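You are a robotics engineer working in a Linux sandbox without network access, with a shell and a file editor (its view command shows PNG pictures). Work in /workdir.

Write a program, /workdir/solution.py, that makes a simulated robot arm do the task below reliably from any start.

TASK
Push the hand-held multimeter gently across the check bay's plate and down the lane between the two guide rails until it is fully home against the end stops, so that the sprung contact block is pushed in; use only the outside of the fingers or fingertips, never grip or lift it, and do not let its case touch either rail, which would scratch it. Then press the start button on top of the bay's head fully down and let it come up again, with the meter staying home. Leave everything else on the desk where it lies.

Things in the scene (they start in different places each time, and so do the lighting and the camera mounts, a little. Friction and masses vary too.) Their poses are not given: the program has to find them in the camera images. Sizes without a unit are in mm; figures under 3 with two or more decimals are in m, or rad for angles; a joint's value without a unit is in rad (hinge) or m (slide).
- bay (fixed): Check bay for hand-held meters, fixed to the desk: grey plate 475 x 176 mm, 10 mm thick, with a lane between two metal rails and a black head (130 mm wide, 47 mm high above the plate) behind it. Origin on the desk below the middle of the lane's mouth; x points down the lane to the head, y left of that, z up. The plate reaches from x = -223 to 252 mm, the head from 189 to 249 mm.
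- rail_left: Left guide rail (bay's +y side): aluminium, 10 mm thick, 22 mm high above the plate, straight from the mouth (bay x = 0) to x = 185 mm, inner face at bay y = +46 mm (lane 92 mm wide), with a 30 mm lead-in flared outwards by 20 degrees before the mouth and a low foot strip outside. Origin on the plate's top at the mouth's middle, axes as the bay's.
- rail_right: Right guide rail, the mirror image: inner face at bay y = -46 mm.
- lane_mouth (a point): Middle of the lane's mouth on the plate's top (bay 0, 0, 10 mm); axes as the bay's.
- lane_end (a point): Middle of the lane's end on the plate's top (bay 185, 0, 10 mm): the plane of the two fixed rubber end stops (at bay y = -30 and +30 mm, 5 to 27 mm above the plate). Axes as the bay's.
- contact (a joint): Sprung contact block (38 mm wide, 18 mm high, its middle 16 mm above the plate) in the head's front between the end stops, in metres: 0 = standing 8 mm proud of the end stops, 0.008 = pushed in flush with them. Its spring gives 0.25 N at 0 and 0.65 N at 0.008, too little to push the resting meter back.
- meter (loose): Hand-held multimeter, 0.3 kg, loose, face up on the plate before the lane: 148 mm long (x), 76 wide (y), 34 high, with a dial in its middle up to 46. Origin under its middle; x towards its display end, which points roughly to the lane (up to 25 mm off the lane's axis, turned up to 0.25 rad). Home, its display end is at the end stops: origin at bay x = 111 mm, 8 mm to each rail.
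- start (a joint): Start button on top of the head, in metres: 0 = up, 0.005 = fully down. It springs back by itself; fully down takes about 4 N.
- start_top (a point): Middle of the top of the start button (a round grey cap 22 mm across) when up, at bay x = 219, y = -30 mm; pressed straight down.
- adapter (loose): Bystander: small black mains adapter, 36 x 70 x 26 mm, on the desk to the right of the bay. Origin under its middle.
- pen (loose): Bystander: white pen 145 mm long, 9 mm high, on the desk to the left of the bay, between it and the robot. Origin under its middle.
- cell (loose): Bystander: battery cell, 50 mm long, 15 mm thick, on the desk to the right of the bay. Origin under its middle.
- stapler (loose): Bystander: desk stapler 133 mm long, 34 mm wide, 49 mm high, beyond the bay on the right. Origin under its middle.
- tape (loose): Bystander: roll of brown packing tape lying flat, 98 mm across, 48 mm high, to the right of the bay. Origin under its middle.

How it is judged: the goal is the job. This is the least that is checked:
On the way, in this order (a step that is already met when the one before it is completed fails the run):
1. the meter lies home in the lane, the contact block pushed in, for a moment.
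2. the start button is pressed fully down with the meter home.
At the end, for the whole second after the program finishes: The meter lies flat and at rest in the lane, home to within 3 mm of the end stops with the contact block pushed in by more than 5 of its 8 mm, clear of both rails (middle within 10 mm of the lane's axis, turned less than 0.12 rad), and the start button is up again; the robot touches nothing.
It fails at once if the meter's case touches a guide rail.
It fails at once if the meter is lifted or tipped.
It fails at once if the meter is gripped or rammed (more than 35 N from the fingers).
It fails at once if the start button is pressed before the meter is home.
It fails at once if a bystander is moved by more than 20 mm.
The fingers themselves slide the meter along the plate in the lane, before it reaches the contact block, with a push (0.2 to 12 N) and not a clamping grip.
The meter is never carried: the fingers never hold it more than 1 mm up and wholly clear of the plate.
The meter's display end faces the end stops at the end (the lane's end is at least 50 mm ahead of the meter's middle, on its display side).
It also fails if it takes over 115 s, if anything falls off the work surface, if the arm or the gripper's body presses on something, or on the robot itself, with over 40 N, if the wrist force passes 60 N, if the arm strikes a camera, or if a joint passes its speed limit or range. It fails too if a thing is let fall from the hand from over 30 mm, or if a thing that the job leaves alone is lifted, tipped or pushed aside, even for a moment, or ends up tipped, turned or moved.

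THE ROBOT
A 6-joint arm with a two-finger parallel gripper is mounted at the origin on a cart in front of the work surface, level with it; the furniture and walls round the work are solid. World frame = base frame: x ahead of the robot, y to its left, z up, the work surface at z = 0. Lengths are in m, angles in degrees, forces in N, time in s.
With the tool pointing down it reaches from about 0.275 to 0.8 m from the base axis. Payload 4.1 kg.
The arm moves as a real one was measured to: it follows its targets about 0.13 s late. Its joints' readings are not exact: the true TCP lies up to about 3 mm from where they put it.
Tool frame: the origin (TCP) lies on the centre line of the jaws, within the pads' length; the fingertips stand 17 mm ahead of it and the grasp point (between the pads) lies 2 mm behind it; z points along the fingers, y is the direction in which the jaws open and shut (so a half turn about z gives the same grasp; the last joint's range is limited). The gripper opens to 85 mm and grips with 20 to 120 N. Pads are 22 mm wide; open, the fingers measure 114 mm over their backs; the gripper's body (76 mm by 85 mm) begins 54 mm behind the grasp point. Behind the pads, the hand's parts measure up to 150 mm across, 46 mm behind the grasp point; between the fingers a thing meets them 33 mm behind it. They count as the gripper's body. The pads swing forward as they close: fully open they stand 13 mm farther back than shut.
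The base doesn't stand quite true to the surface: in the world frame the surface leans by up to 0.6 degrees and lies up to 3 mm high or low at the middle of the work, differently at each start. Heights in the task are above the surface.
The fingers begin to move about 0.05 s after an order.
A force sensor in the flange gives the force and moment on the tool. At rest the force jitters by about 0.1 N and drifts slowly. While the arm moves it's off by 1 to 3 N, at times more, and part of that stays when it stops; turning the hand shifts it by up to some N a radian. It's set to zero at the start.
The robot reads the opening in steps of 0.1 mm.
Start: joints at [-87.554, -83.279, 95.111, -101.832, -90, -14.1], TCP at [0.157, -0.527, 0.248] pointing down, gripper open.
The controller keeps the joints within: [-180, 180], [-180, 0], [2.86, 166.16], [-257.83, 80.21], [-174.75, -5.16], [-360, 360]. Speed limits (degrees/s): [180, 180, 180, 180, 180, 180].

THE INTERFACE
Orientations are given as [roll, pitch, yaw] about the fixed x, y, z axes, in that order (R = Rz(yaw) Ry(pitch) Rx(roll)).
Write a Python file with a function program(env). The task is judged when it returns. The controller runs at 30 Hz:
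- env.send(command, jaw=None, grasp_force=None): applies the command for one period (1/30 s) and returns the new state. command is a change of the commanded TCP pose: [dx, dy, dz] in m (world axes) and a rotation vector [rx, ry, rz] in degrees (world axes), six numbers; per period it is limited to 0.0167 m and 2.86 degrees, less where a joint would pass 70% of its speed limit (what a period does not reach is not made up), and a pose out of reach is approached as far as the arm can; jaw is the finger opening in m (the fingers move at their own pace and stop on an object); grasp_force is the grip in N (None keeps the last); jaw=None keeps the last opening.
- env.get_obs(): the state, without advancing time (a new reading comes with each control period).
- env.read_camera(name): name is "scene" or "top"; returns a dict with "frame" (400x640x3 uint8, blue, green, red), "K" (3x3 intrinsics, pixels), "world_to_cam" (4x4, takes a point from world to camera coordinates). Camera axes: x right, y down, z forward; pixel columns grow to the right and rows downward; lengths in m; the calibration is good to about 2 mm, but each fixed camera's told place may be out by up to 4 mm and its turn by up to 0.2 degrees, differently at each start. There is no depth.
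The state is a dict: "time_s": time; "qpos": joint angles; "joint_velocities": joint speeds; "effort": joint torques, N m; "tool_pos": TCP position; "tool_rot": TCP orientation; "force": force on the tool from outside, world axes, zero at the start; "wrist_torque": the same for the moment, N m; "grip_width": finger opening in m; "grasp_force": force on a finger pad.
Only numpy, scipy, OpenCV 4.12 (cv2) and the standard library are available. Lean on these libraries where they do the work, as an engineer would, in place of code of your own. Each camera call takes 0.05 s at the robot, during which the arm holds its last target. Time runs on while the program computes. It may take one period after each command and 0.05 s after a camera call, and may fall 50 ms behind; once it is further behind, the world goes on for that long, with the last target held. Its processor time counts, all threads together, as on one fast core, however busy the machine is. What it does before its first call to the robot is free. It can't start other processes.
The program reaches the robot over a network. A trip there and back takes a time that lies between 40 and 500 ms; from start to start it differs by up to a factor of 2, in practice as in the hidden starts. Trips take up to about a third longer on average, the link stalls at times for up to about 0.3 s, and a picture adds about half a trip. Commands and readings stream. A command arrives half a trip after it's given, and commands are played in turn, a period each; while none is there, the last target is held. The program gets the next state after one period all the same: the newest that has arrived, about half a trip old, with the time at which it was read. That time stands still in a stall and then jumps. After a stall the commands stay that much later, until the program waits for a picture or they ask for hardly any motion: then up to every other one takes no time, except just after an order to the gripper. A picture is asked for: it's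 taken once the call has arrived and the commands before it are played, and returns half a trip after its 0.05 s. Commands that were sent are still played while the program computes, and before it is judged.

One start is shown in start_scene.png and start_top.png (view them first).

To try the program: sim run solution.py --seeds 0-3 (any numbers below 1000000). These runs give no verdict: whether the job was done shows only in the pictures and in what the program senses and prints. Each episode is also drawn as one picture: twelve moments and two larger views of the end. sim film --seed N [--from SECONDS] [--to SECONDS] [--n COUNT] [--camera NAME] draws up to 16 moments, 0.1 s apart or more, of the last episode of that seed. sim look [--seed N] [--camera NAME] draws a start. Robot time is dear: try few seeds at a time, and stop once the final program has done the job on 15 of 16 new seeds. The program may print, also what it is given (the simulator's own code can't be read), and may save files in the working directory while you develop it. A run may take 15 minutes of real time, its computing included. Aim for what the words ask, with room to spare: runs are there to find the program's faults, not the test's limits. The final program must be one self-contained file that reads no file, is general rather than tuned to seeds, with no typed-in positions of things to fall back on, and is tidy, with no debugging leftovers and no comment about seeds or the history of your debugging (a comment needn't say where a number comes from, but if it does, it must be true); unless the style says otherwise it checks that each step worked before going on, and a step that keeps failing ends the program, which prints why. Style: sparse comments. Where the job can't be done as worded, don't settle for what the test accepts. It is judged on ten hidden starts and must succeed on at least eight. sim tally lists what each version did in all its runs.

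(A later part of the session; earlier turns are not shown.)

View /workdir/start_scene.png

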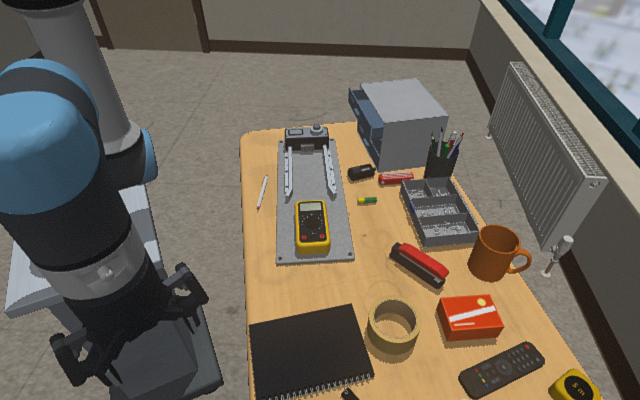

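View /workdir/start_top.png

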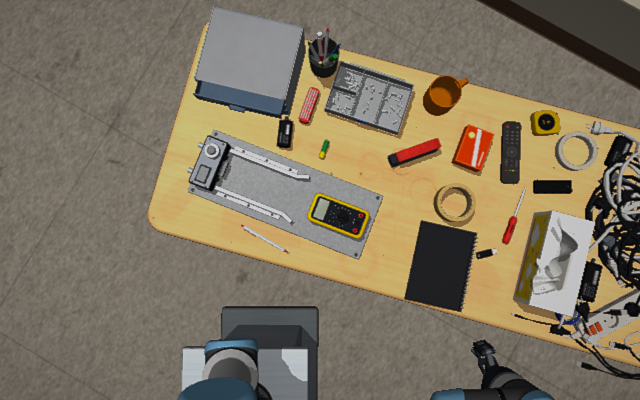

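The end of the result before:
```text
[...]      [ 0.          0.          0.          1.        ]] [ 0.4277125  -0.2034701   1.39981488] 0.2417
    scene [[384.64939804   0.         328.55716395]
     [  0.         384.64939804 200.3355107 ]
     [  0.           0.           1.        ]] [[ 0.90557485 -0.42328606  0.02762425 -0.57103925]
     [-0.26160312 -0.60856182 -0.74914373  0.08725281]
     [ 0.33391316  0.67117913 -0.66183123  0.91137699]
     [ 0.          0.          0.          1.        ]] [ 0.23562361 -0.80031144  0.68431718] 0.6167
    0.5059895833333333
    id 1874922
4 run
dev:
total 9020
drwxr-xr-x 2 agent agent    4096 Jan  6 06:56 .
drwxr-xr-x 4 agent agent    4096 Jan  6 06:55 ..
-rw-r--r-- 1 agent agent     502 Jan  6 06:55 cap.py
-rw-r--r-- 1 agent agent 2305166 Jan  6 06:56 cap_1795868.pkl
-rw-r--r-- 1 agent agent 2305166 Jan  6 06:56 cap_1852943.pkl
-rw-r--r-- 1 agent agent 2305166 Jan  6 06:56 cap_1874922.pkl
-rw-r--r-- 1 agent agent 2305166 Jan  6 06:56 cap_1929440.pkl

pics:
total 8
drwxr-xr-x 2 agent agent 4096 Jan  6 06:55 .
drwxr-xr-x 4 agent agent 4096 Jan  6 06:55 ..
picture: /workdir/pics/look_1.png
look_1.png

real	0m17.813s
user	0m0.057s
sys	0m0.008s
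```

```bash
cd /workdir; cat > dev/v.py <<'E'
import pickle,glob,cv2,numpy as np
T=[];S=[]
for f in sorted(glob.glob('dev/cap_*.pkl')):
    d=pickle.load(open(f,'rb'))
    T.append(cv2.resize(d['top']['frame'][100:290,150:420],None,fx=3.5,fy=3.5,interpolation=cv2.INTER_CUBIC))
    S.append(cv2.resize(d['scene']['frame'][90:290,230:400],None,fx=4.5,fy=4.5,interpolation=cv2.INTER_CUBIC))
cv2.imwrite('dev/t.png',np.vstack([np.hstack(T[:2]),np.hstack(T[2:4])]))
cv2.imwrite('dev/s.png',np.vstack([np.hstack(S[:2]),np.hstack(S[2:4])]))
E
python3 dev/v.py
```

View /workdir/dev/t.png

View /workdir/dev/s.png

View /workdir/pics/look_1.png

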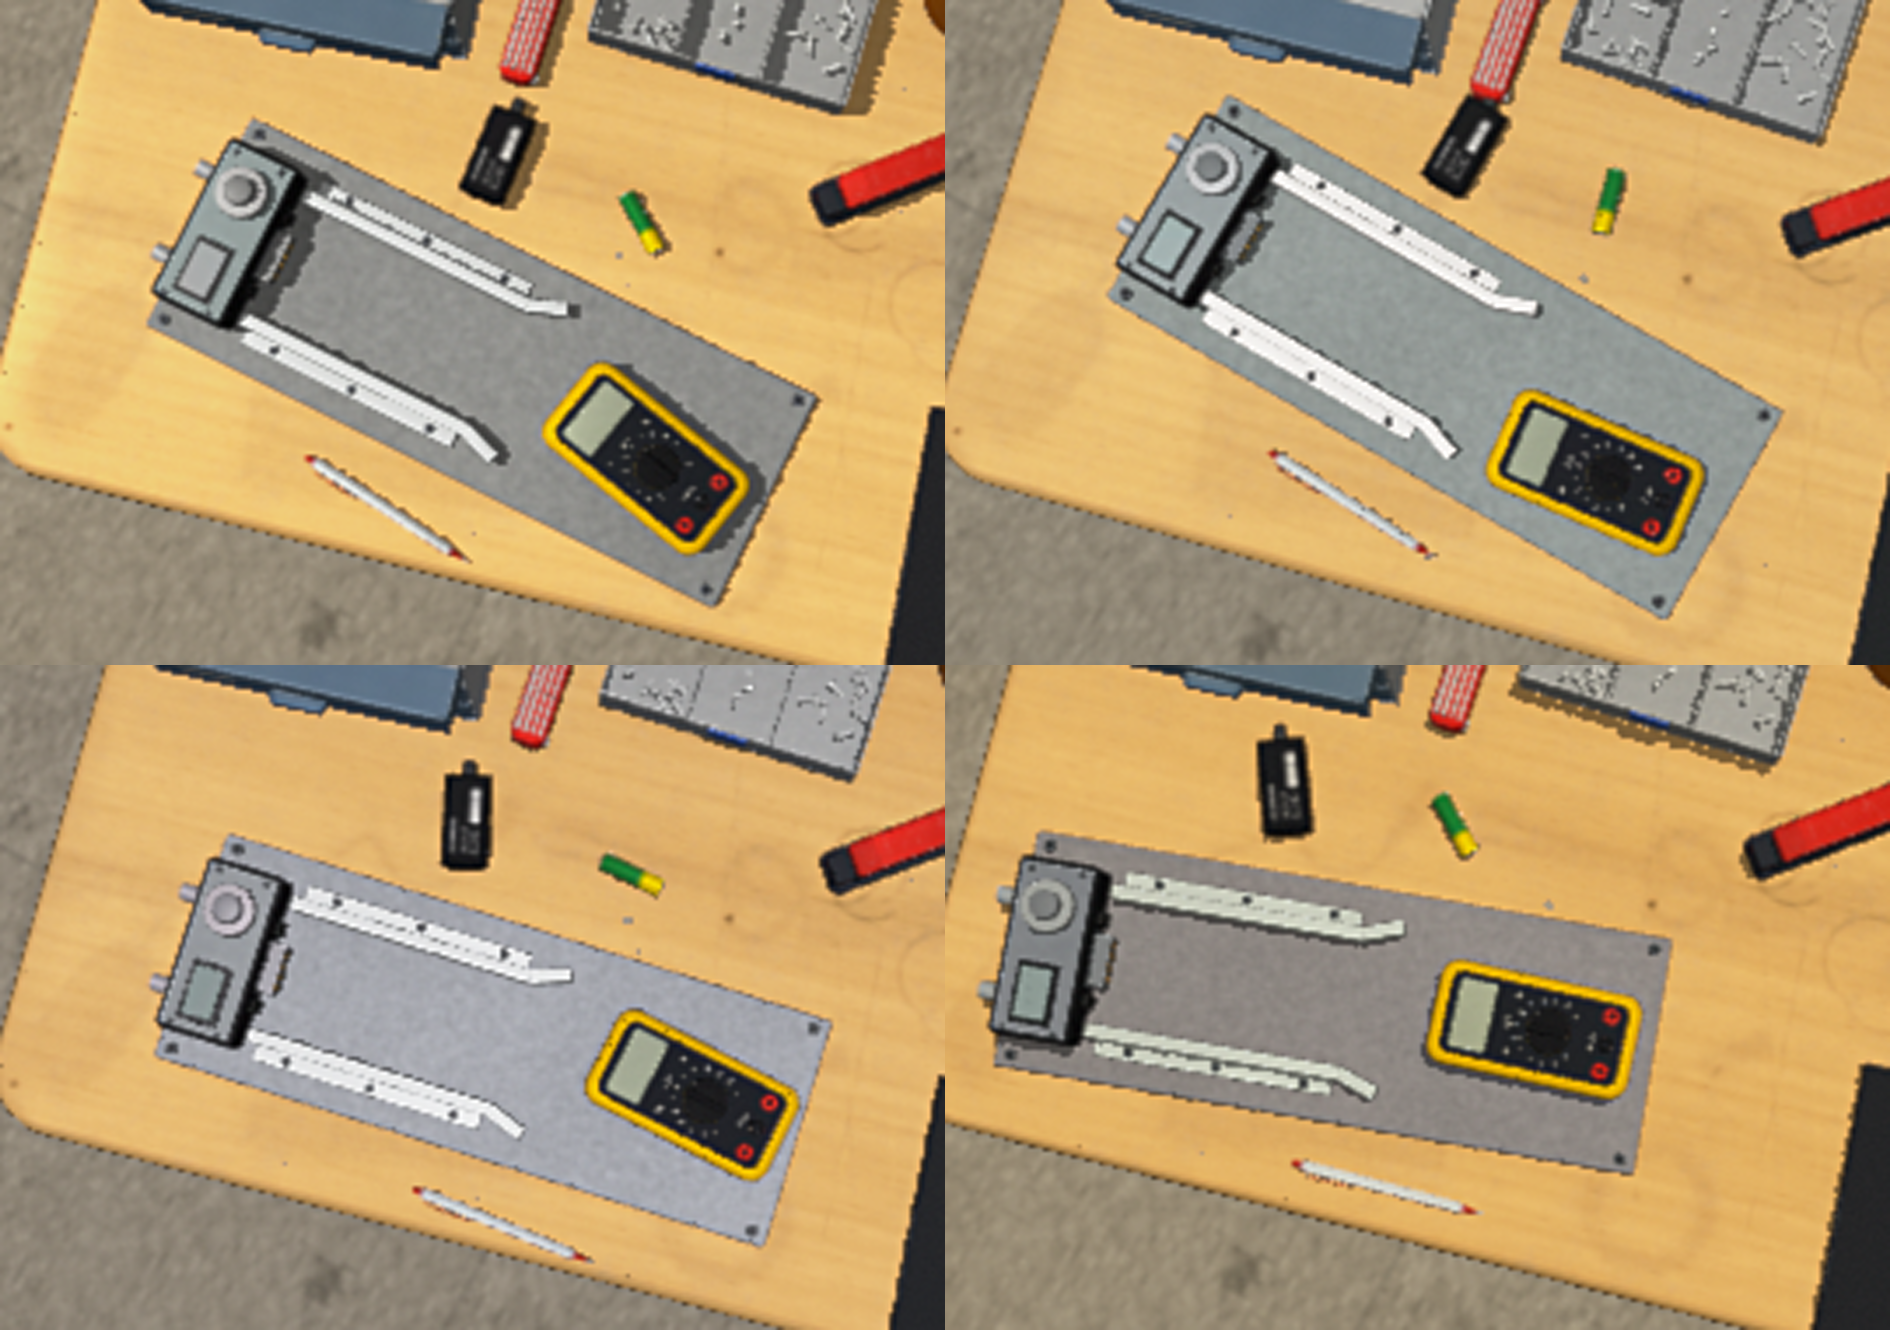

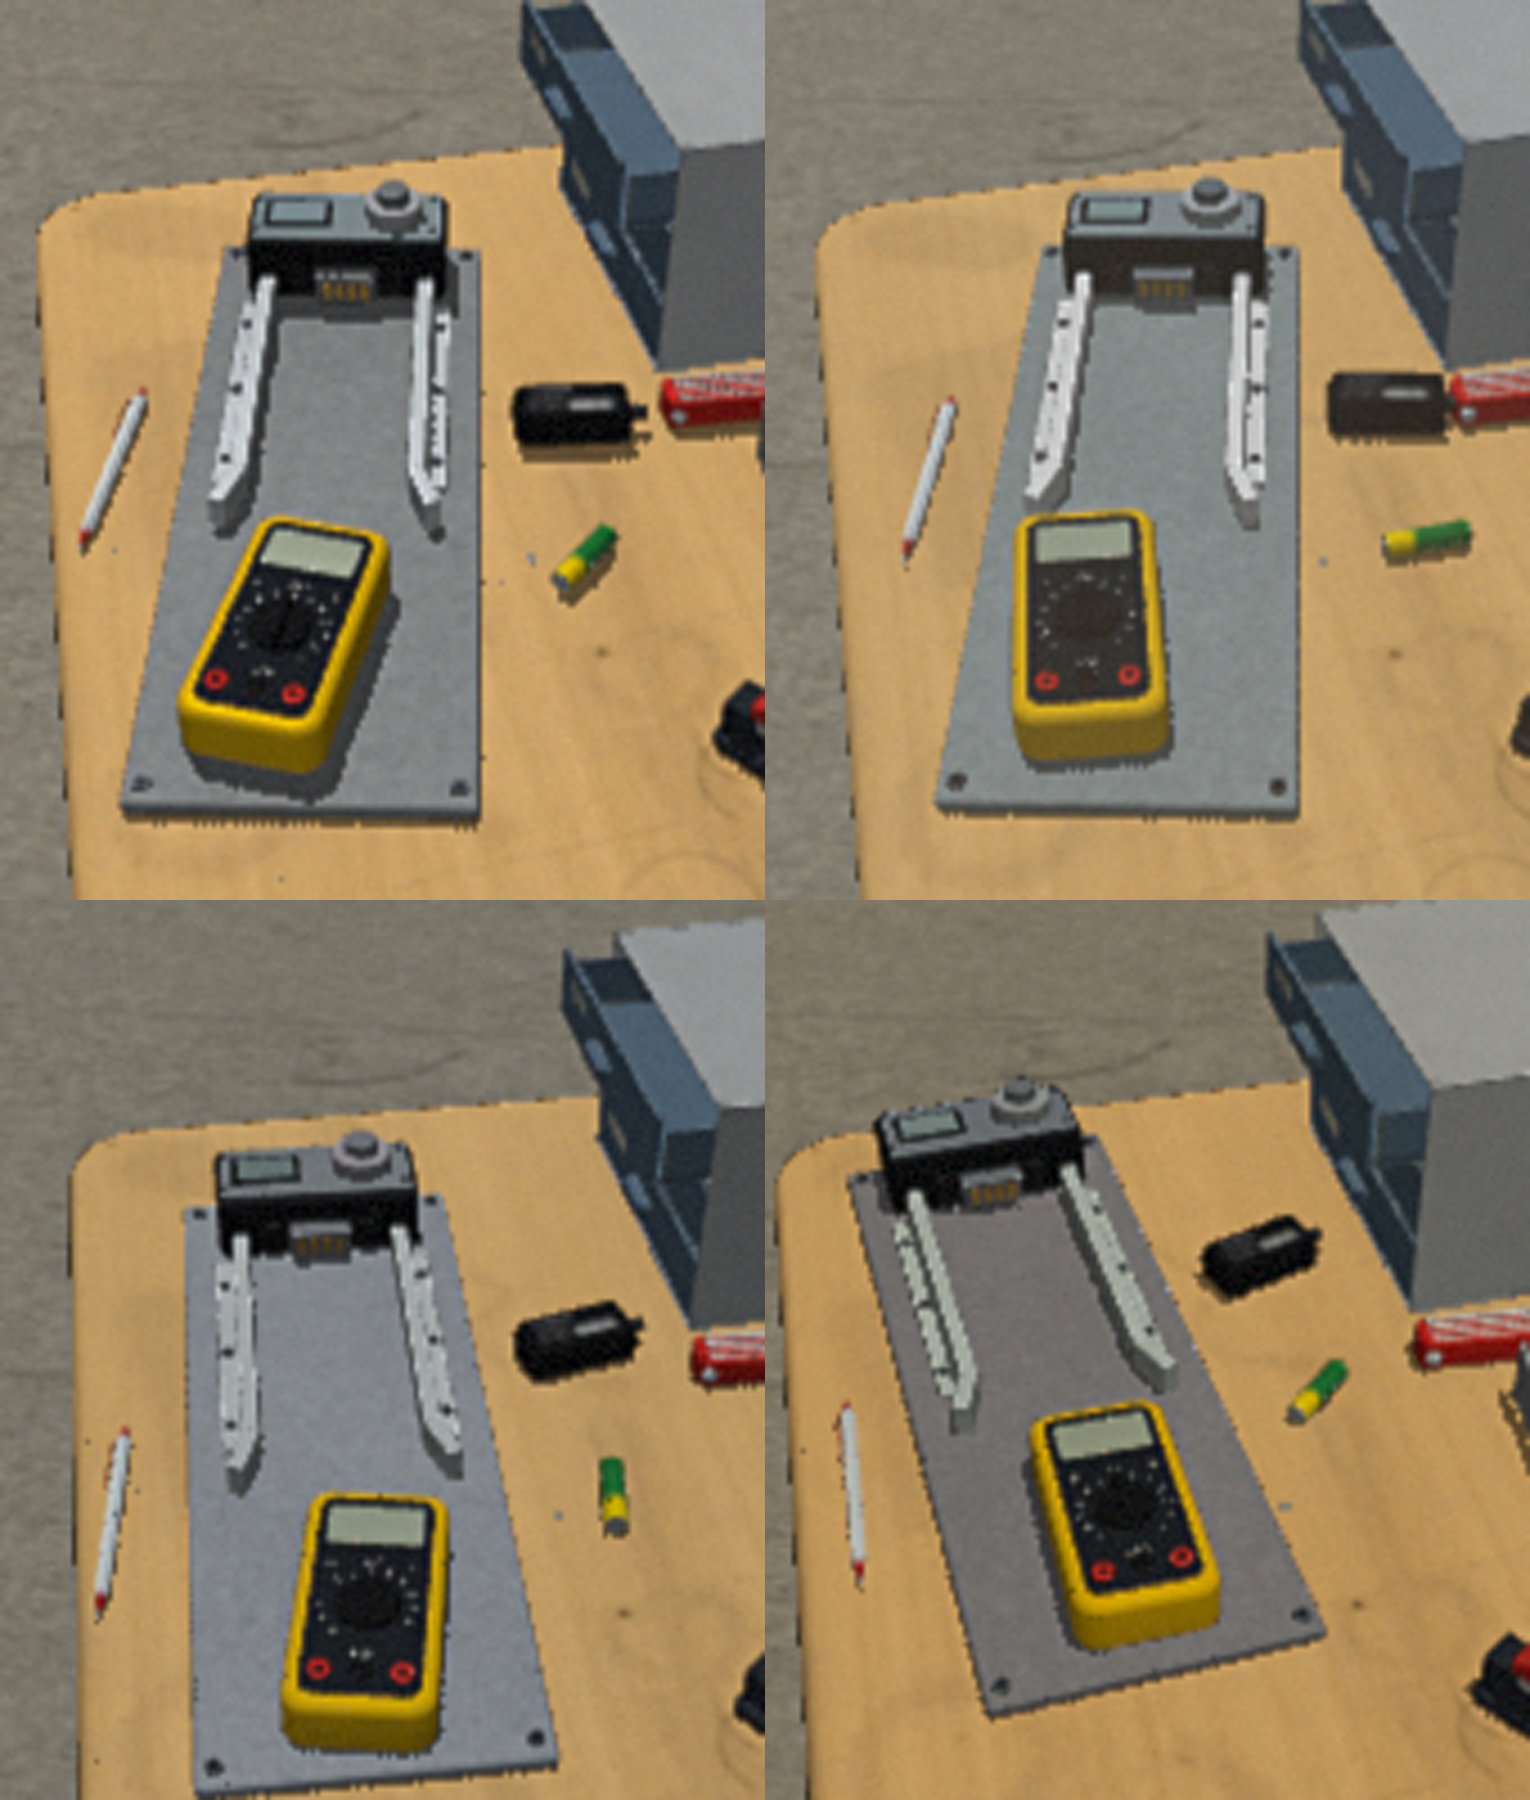

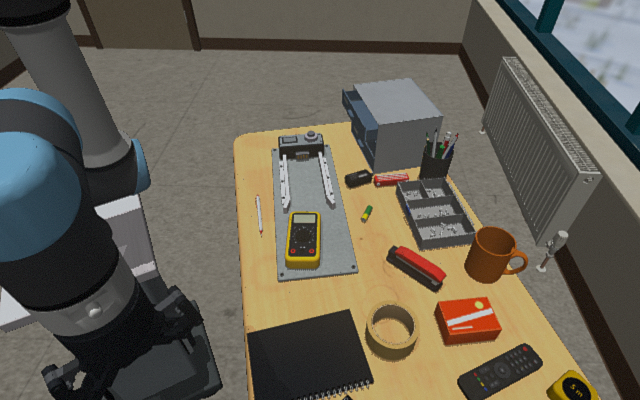

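```bash
cd /workdir; cat > dev/vis.py <<'E'
import cv2
import numpy as np
from scipy.ndimage import map_coordinates
from scipy.optimize import least_squares

PLATE_X, PLATE_HALF_W, PLATE_TOP = (-0.223, 0.252), 0.088, 0.010
METER_HALF_L, METER_HALF_W, METER_H = 0.074, 0.038, 0.034
FACE_HALF_L, FACE_HALF_W = 0.066, 0.030

class Failure(Exception):
    pass

def frame(x, y, yaw, z=0.0):
    c, s = np.cos(yaw), np.sin(yaw)
    return np.array([[c, -s, 0, x], [s, c, 0, y], [0, 0, 1, z], [0, 0, 0, 1.0]])

class Picture:
    def __init__(self, shot):
        self.bgr = shot["frame"].astype(np.float32)
        self.P = np.asarray(shot["K"]) @ np.asarray(shot["world_to_cam"])[:3]
        self.eye = np.linalg.inv(shot["world_to_cam"])[:, 3]
        b, g, r = cv2.split(self.bgr)
        self.warmth = (r - b) / (r + b + 10)
        self.yellow = np.minimum(r, g) - b

    def homography(self, T, z):
        return self.P @ T @ np.array([[1, 0, 0], [0, 1, 0], [0, 0, z], [0, 0, 1.0]])

    def plan(self, image, T, z, xs, ys, step):
        H = self.homography(T, z) @ np.array([[step, 0, xs[0]], [0, step, ys[0]], [0, 0, 1]])
        size = (round((xs[1] - xs[0]) / step) + 1, round((ys[1] - ys[0]) / step) + 1)
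        return cv2.warpPerspective(image, H, size, flags=cv2.INTER_LINEAR | cv2.WARP_INVERSE_MAP)
E
cat > dev/v2.py <<'E'
import sys; sys.path.insert(0,'dev')
from vis import *
import pickle,glob
out=[]
for f in sorted(glob.glob('dev/cap_*.pkl')):
    d=pickle.load(open(f,'rb')); p=Picture(d['top'])
    w=p.warmth
    out.append(np.hstack([np.clip(w*255,0,255)[80:300,130:620],np.clip(p.yellow,0,255)[80:300,130:620]]))
    hsv=cv2.cvtColor(d['top']['frame'],cv2.COLOR_BGR2HSV)
    print(d['top']['frame'][235,295:380:1][:0]); 
    print(d['top']['frame'][200:262,335].tolist() if f.endswith('868.pkl') else '')
cv2.imwrite('dev/t.png',cv2.resize(np.vstack(out).astype(np.uint8),None,fx=1.7,fy=1.7))
E
python3 dev/v2.py
```

View /workdir/dev/t.png

```text
[]
[[138, 142, 142], [140, 142, 142], [140, 144, 143], [144, 148, 147], [144, 149, 149], [141, 146, 145], [141, 146, 145], [145, 149, 148], [136, 141, 140], [79, 81, 81], [73, 70, 69], [75, 68, 67], [53, 76, 90], [0, 129, 169], [0, 169, 220], [0, 184, 239], [0, 121, 155], [37, 51, 61], [37, 25, 22], [42, 36, 33], [86, 88, 89], [44, 42, 41], [36, 32, 29], [54, 52, 50], [55, 52, 50], [39, 35, 33], [38, 33, 31], [32, 33, 34], [28, 29, 28], [14, 16, 15], [19, 17, 19], [25, 25, 25], [26, 24, 24], [27, 26, 26], [25, 25, 25], [25, 25, 25], [26, 26, 26], [25, 23, 25], [27, 28, 27], [31, 35, 36], [38, 33, 31], [50, 48, 46], [112, 119, 121], [55, 54, 52], [37, 26, 21], [42, 26, 25], [27, 83, 106], [0, 182, 238], [0, 199, 248], [0, 187, 239], [42, 151, 191], [130, 137, 144], [142, 137, 134], [134, 133, 132], [134, 136, 135], [137, 141, 141], [135, 139, 139], [131, 133, 134], [131, 134, 135], [134, 138, 139], [132, 137, 137], [132, 134, 135]]
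[]

[]

[]
```

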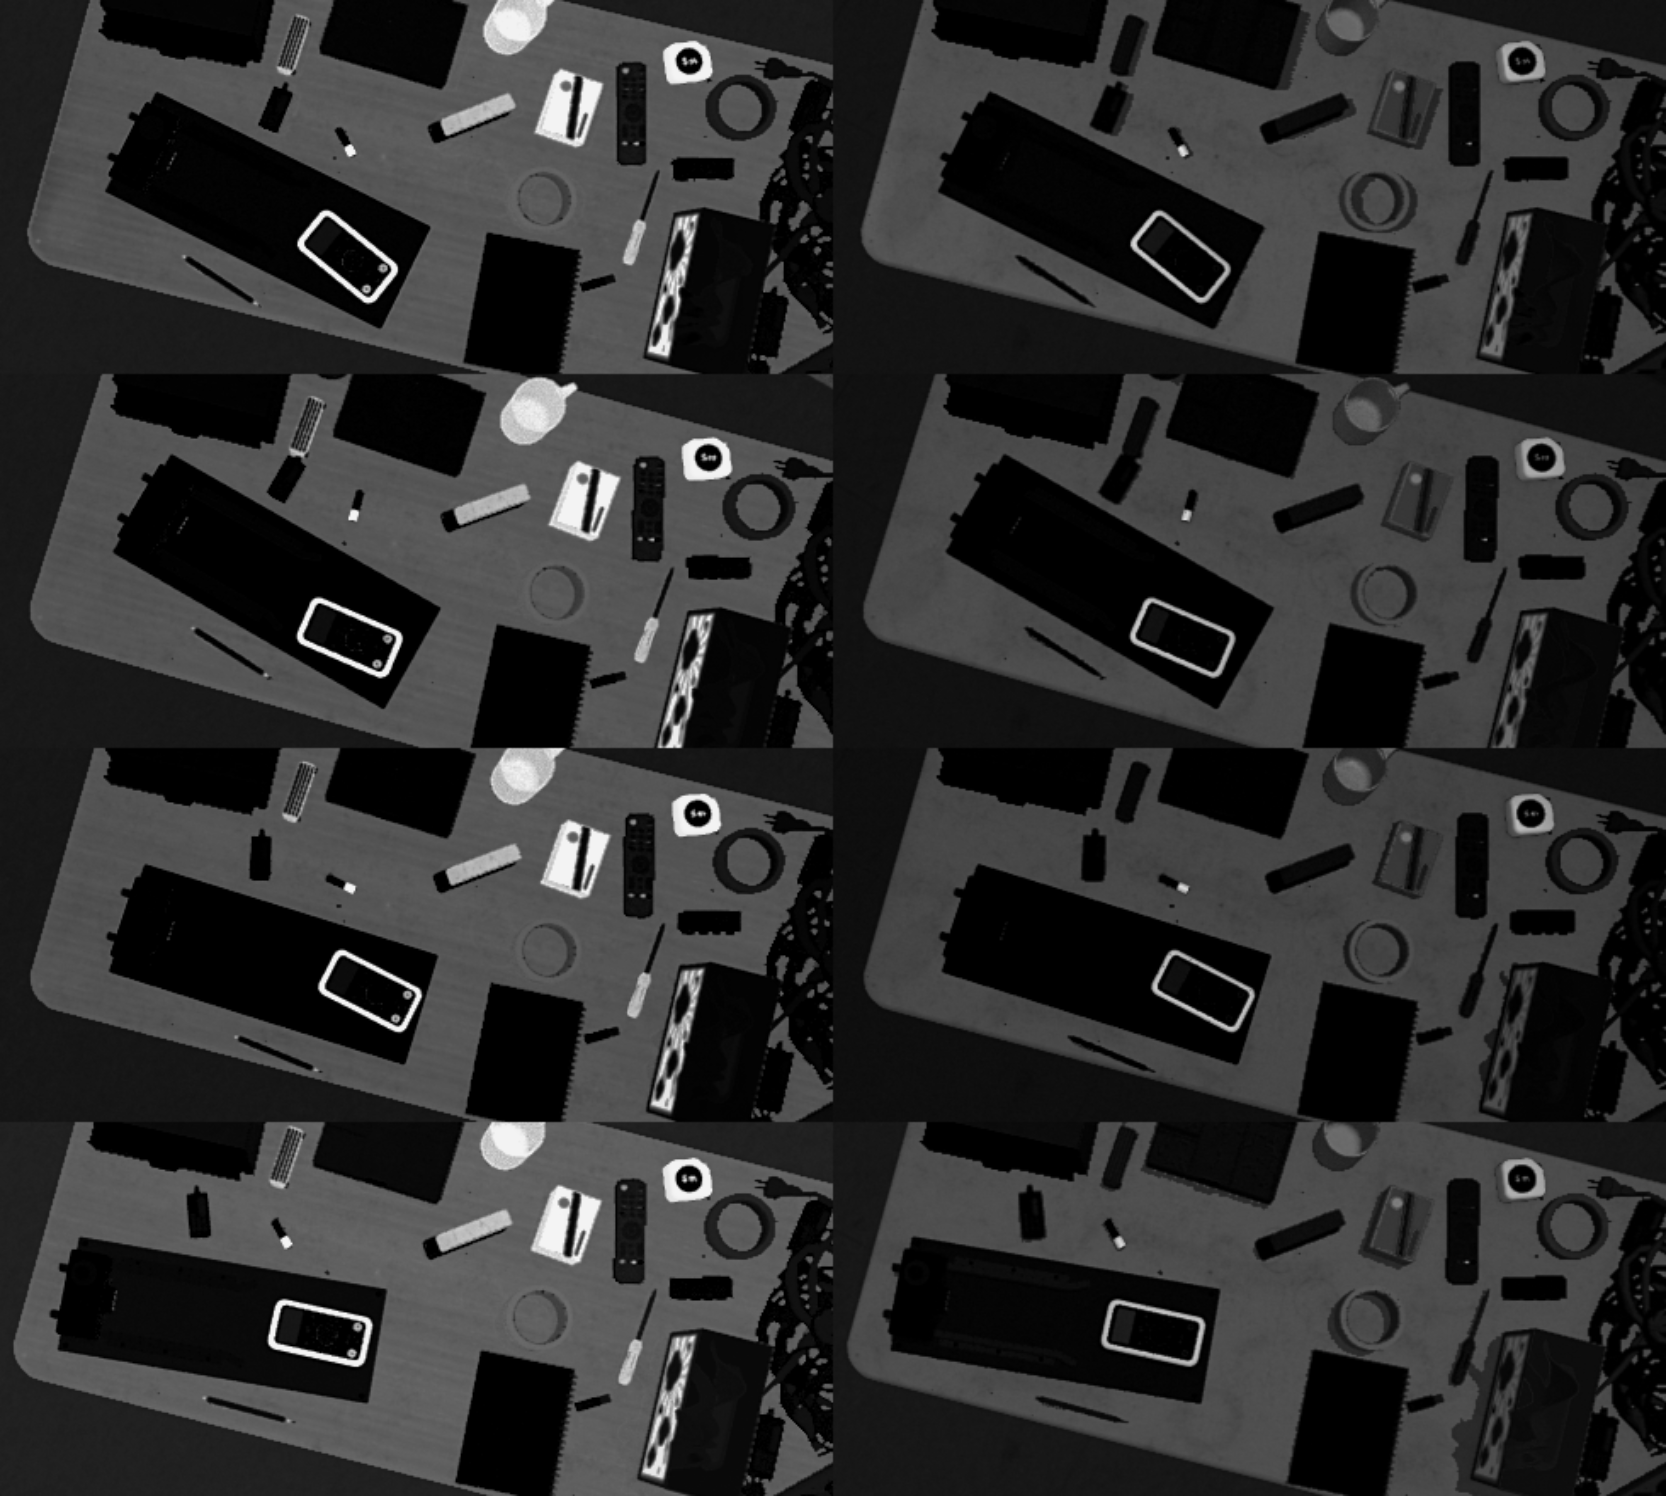

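```bash
cd /workdir; cat >> dev/vis.py <<'E'

    def sample(self, image, T, points):
        h = (points @ T[:3, :3].T + T[:3, 3]) @ self.P[:, :3].T + self.P[:, 3]
        return map_coordinates(image, [h[..., 1] / h[..., 2], h[..., 0] / h[..., 2]], order=1, mode="nearest")


def outline(xs, half_w, margin, pitch):
    """Points along the straight sides of a rectangle, and their outward normals."""
    along = np.arange(xs[0] + margin, xs[1] - margin, pitch)
    across = np.arange(margin - half_w, half_w - margin, pitch)
    rows = [(x, s * half_w, 0, 0, s, 0) for s in (-1, 1) for x in along]
    rows += [(x, y, 0, s, 0, 0) for s, x in zip((-1, 1), xs) for y in across]
    return np.hsplit(np.array(rows), 2)


def fit_edges(pic, image, T, points, normals, contrast, free_height=False):
    """Move T so that the model's edges lie where the image rises outwards. Returns T and the points that agree."""
    for reach in (0.009, 0.006, 0.006):
        s = np.linspace(-reach, reach, 37)
        profile = pic.sample(image, T, points[:, None] + normals[:, None] * s[:, None])
        peak = profile.argmax(1)
        before = np.arange(len(s)) <= peak[:, None]
        high, low = profile.max(1), np.where(before, profile, np.inf).min(1)
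        share = (profile - low[:, None]) / (high - low + 1e-6)[:, None]
        k = np.minimum(len(s) - 1 - ((share < 0.5) & before)[:, ::-1].argmax(1), len(s) - 2)
        a, b = share[np.arange(len(k)), k], share[np.arange(len(k)), k + 1]
        offset = s[k] + (s[1] - s[0]) * (0.5 - a) / np.maximum(b - a, 1e-6)
        seen = high - low > contrast
        if seen.sum() < 20:
            return T, np.zeros(len(points), bool)
        ray = points - (np.linalg.inv(T) @ pic.eye)[:3]
        rise = -(ray * normals).sum(1) / ray[:, 2]
        turn = points[:, 0] * normals[:, 1] - points[:, 1] * normals[:, 0]
        A = np.column_stack([normals[:, :2], turn, rise * free_height, np.ones(len(s[k]))])
        prior = np.diag([0.01, 0.01, 0.001, 0.1, 0.1])
        fit = least_squares(lambda v: np.r_[A[seen] @ v - offset[seen], prior @ v], np.zeros(5),
                            jac=lambda v: np.vstack([A[seen], prior]), loss="cauchy", f_scale=0.0007, x_scale=0.001, gtol=1e-12)
        T = T @ frame(*fit.x[:4])
    res = A @ fit.x - offset
    global DBG; DBG = (fit.x[4], res, seen, offset)
    return T, seen & (np.abs(res) < 0.0015)


def spot_meter(pic):
    """Rough world pose of the meter: a yellow ring of its size, with the bright display at the +x end."""
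    ring = ((pic.warmth > 0.6) & (pic.yellow > 60)).astype(np.uint8)
    to_plane = np.linalg.inv(pic.homography(np.eye(4), PLATE_TOP + METER_H))
    for contour in cv2.findContours(ring, cv2.RETR_EXTERNAL, cv2.CHAIN_APPROX_NONE)[0]:
        (x, y), (a, b), angle = cv2.minAreaRect(1000 * cv2.perspectiveTransform(contour.astype(np.float32), to_plane))
        if abs(max(a, b) / 2000 - METER_HALF_L) > 0.008 or abs(min(a, b) / 2000 - METER_HALF_W) > 0.008:
            continue
        T = frame(x / 1000, y / 1000, np.radians(angle + 90 * (b > a)), PLATE_TOP)
        face = pic.plan(pic.bgr[..., 1], T, METER_H, (-0.058, 0.058), (-0.02, 0.02), 0.002)
        return T if face[:, -12:].mean() > face[:, :12].mean() else T @ frame(0, 0, np.pi)
    raise Failure("the meter is not to be seen")


def find_bay(pic, meter):
    """World pose of the plate's top at the lane's mouth, from the grey plate's outline on the wood."""
    step, border = 0.004, 4
    inside = np.ones((round(2 * PLATE_HALF_W / step), round((PLATE_X[1] - PLATE_X[0]) / step)), np.float32)
    template = 1 - np.pad(inside, border)
    xs, ys = (-0.20, 0.52), (-0.17, 0.17)
    best = (0, None)
    for yaw in np.arange(-0.4, 0.41, 0.025):
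        T = meter @ frame(0, 0, yaw)
        wood = pic.plan(((pic.warmth > 0.2) & (pic.warmth < 0.55)).astype(np.float32), T, 0, xs, ys, step)
        _, score, _, (i, j) = cv2.minMaxLoc(cv2.matchTemplate(wood, template, cv2.TM_CCOEFF_NORMED))
        if score > best[0]:
            best = score, T @ frame(xs[0] + (i + border - 0.5) * step - PLATE_X[0], ys[0] + (j + border - 0.5) * step + PLATE_HALF_W, 0)
    print('score',best[0])
    bay = best[1]
    points, normals = outline(PLATE_X, PLATE_HALF_W, 0.004, 0.002)
    clear = (normals[:, 0] < 1) | (np.abs(points[:, 1]) > 0.074)
    points, normals = points[clear], normals[clear]
    facing = ((np.linalg.inv(bay) @ pic.eye)[:3] - points) * normals
    points[facing.sum(1) > 0, 2] = -PLATE_TOP
    bay, good = fit_edges(pic, pic.warmth, bay, points, normals, 0.15, True)
    return bay, good


def fit_meter(pic, guess):
    points, normals = outline((-FACE_HALF_L, FACE_HALF_L), FACE_HALF_W, 0.008, 0.002)
    points[:, 2] = METER_H
    T,good=fit_edges(pic, pic.yellow, guess, points, normals, 45)
    o=DBG[3]
    print('  face off',[round(1000*np.median(o[(normals@n>0.5)]),2) for n in ([1,0,0],[-1,0,0],[0,1,0],[0,-1,0])])
    return T,good

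def pose(T): return np.array([T[0,3],T[1,3],np.arctan2(T[1,0],T[0,0])])
E
cat > dev/v3.py <<'E'
import sys; sys.path.insert(0,'dev')
import vis
from vis import *
import pickle,glob,time
np.set_printoptions(precision=4,suppress=True)
out=[];o2=[]
for f in sorted(glob.glob('dev/cap_*.pkl')):
    d=pickle.load(open(f,'rb')); t=time.time(); p=Picture(d['top'])
    m=spot_meter(p); bay,g=find_bay(p,m); print(pose(bay),bay[2,3],g.mean(),vis.DBG[0],vis.DBG[1][g].std())
    m[2,3]=bay[2,3]
    m2,g=fit_meter(p,m); print('meter',pose(np.linalg.inv(bay)@m),pose(np.linalg.inv(bay)@m2),g.mean(),vis.DBG[1][g].std(),time.time()-t)
    ps=Picture(d['scene']); b2,g=find_bay(ps,m2); print(' scene',pose(b2),b2[2,3],g.mean())
    m3,g=fit_meter(ps,b2@np.linalg.inv(bay)@m2); print(' scene meter',pose(np.linalg.inv(b2)@m3),g.mean())
    st=.0004
    im=p.plan(p.bgr,bay,0.022,(-.24,.28),(-.1,.1),st).astype(np.uint8)
    q=lambda x,y:(round((x+.24)/st),round((y+.1)/st))
    for y in(-.046,.046,-.056,.056): cv2.line(im,q(0,y),q(.185,y),(0,0,255))
    cv2.line(im,q(.185,-.06),q(.185,.06),(0,0,255));cv2.line(im,q(0,-.06),q(0,.06),(0,0,255))
    mm=p.plan(p.bgr,m2,0.034,(-.1,.1),(-.1,.1),st).astype(np.uint8)
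    q=lambda x,y:(round((x+.1)/st),round((y+.1)/st))
    cv2.rectangle(mm,q(-.074,-.038),q(.074,.038),(0,0,255));cv2.rectangle(mm,q(-.066,-.03),q(.066,.03),(255,255,255))
    out.append(np.hstack([im,mm]))
    row=[]
    for pp,bb in((p,bay),(ps,b2)):
      for z in(.047,.053,.059,.065):
        im=pp.plan(pp.bgr,bb,z,(.17,.27),(-.075,.075),st).astype(np.uint8)
        cv2.circle(im,(round(.049/st),round(.045/st)),round(.011/st),(0,0,255)); row.append(im)
    o2.append(np.hstack(row))
cv2.imwrite('dev/t.png',np.vstack(out));cv2.imwrite('dev/s.png',np.vstack(o2))
E
python3 dev/v3.py
```

View /workdir/dev/t.png

View /workdir/dev/s.png

```text
score 0.9502550363540649
[ 0.5162 -0.1253  1.0805] 0.012566404946119028 1.0 -0.0007807969044396231 0.00021710296945518244
  face off [np.float64(-1.05), np.float64(-2.1), np.float64(-0.53), np.float64(-0.53)]
meter [-0.128   0.0111 -0.2208] [-0.1283  0.0113 -0.2222] 0.95625 0.0004645828021650355 0.37140703201293945
score 0.8815494179725647
 scene [ 0.5112 -0.1241  1.0839] 0.010628966377633157 1.0
  face off [np.float64(-0.84), np.float64(-0.77), np.float64(-0.29), np.float64(-0.32)]
 scene meter [-0.129   0.0117 -0.2204] 1.0
score 0.9410088658332825
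[ 0.5349 -0.128   1.0528] 0.011639852715388437 1.0 -0.00042309728755029005 0.0001808284124516427
  face off [np.float64(-0.96), np.float64(-1.65), np.float64(-0.27), np.float64(-0.29)]
meter [-0.1242  0.0205  0.1167] [-0.1244  0.0203  0.1125] 1.0 0.0005284657119074686 0.3511393070220947
score 0.8041283488273621
 scene [ 0.5331 -0.1249  1.0532] 0.012444811565857023 1.0
  face off [np.float64(-0.5), np.float64(-0.06), np.float64(0.22), np.float64(0.2)]
 scene meter [-0.1248  0.0211  0.1143] 1.0
score 0.9231572151184082
[ 0.5042 -0.1347  1.2548] 0.005300476800122621 0.994661921708185 -0.00022605703831163205 0.00024391960569710168
  face off [np.float64(-1.14), np.float64(-1.19), np.float64(-0.31), np.float64(-0.3)]
meter [-0.1374 -0.0027 -0.1719] [-0.1383 -0.0032 -0.1683] 1.0 0.00044005543195934754 0.3252089023590088
score 0.8800400495529175
 scene [ 0.5067 -0.1249  1.2552] -0.0007728726327744617 0.998220640569395
  face off [np.float64(-0.18), np.float64(-0.19), np.float64(0.09), np.float64(0.08)]
 scene meter [-0.1392 -0.003  -0.1711] 1.0
score 0.9423997402191162
[ 0.5232 -0.0691  1.3816] 0.005356438093626545 1.0 -0.000338408105242874 0.00022480079912712915
  face off [np.float64(-1.53), np.float64(-1.01), np.float64(-0.27), np.float64(-0.31)]
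meter [-0.1335 -0.0036 -0.0485] [-0.1335 -0.0045 -0.0452] 0.99375 0.0005030286541478206 0.3284342288970947
score 0.8661763072013855
 scene [ 0.5305 -0.0647  1.3823] 0.0006591467712740052 0.99644128113879
  face off [np.float64(-0.37), np.float64(-0.03), np.float64(0.26), np.float64(0.24)]
 scene meter [-0.1347 -0.0049 -0.0447] 0.98125
```

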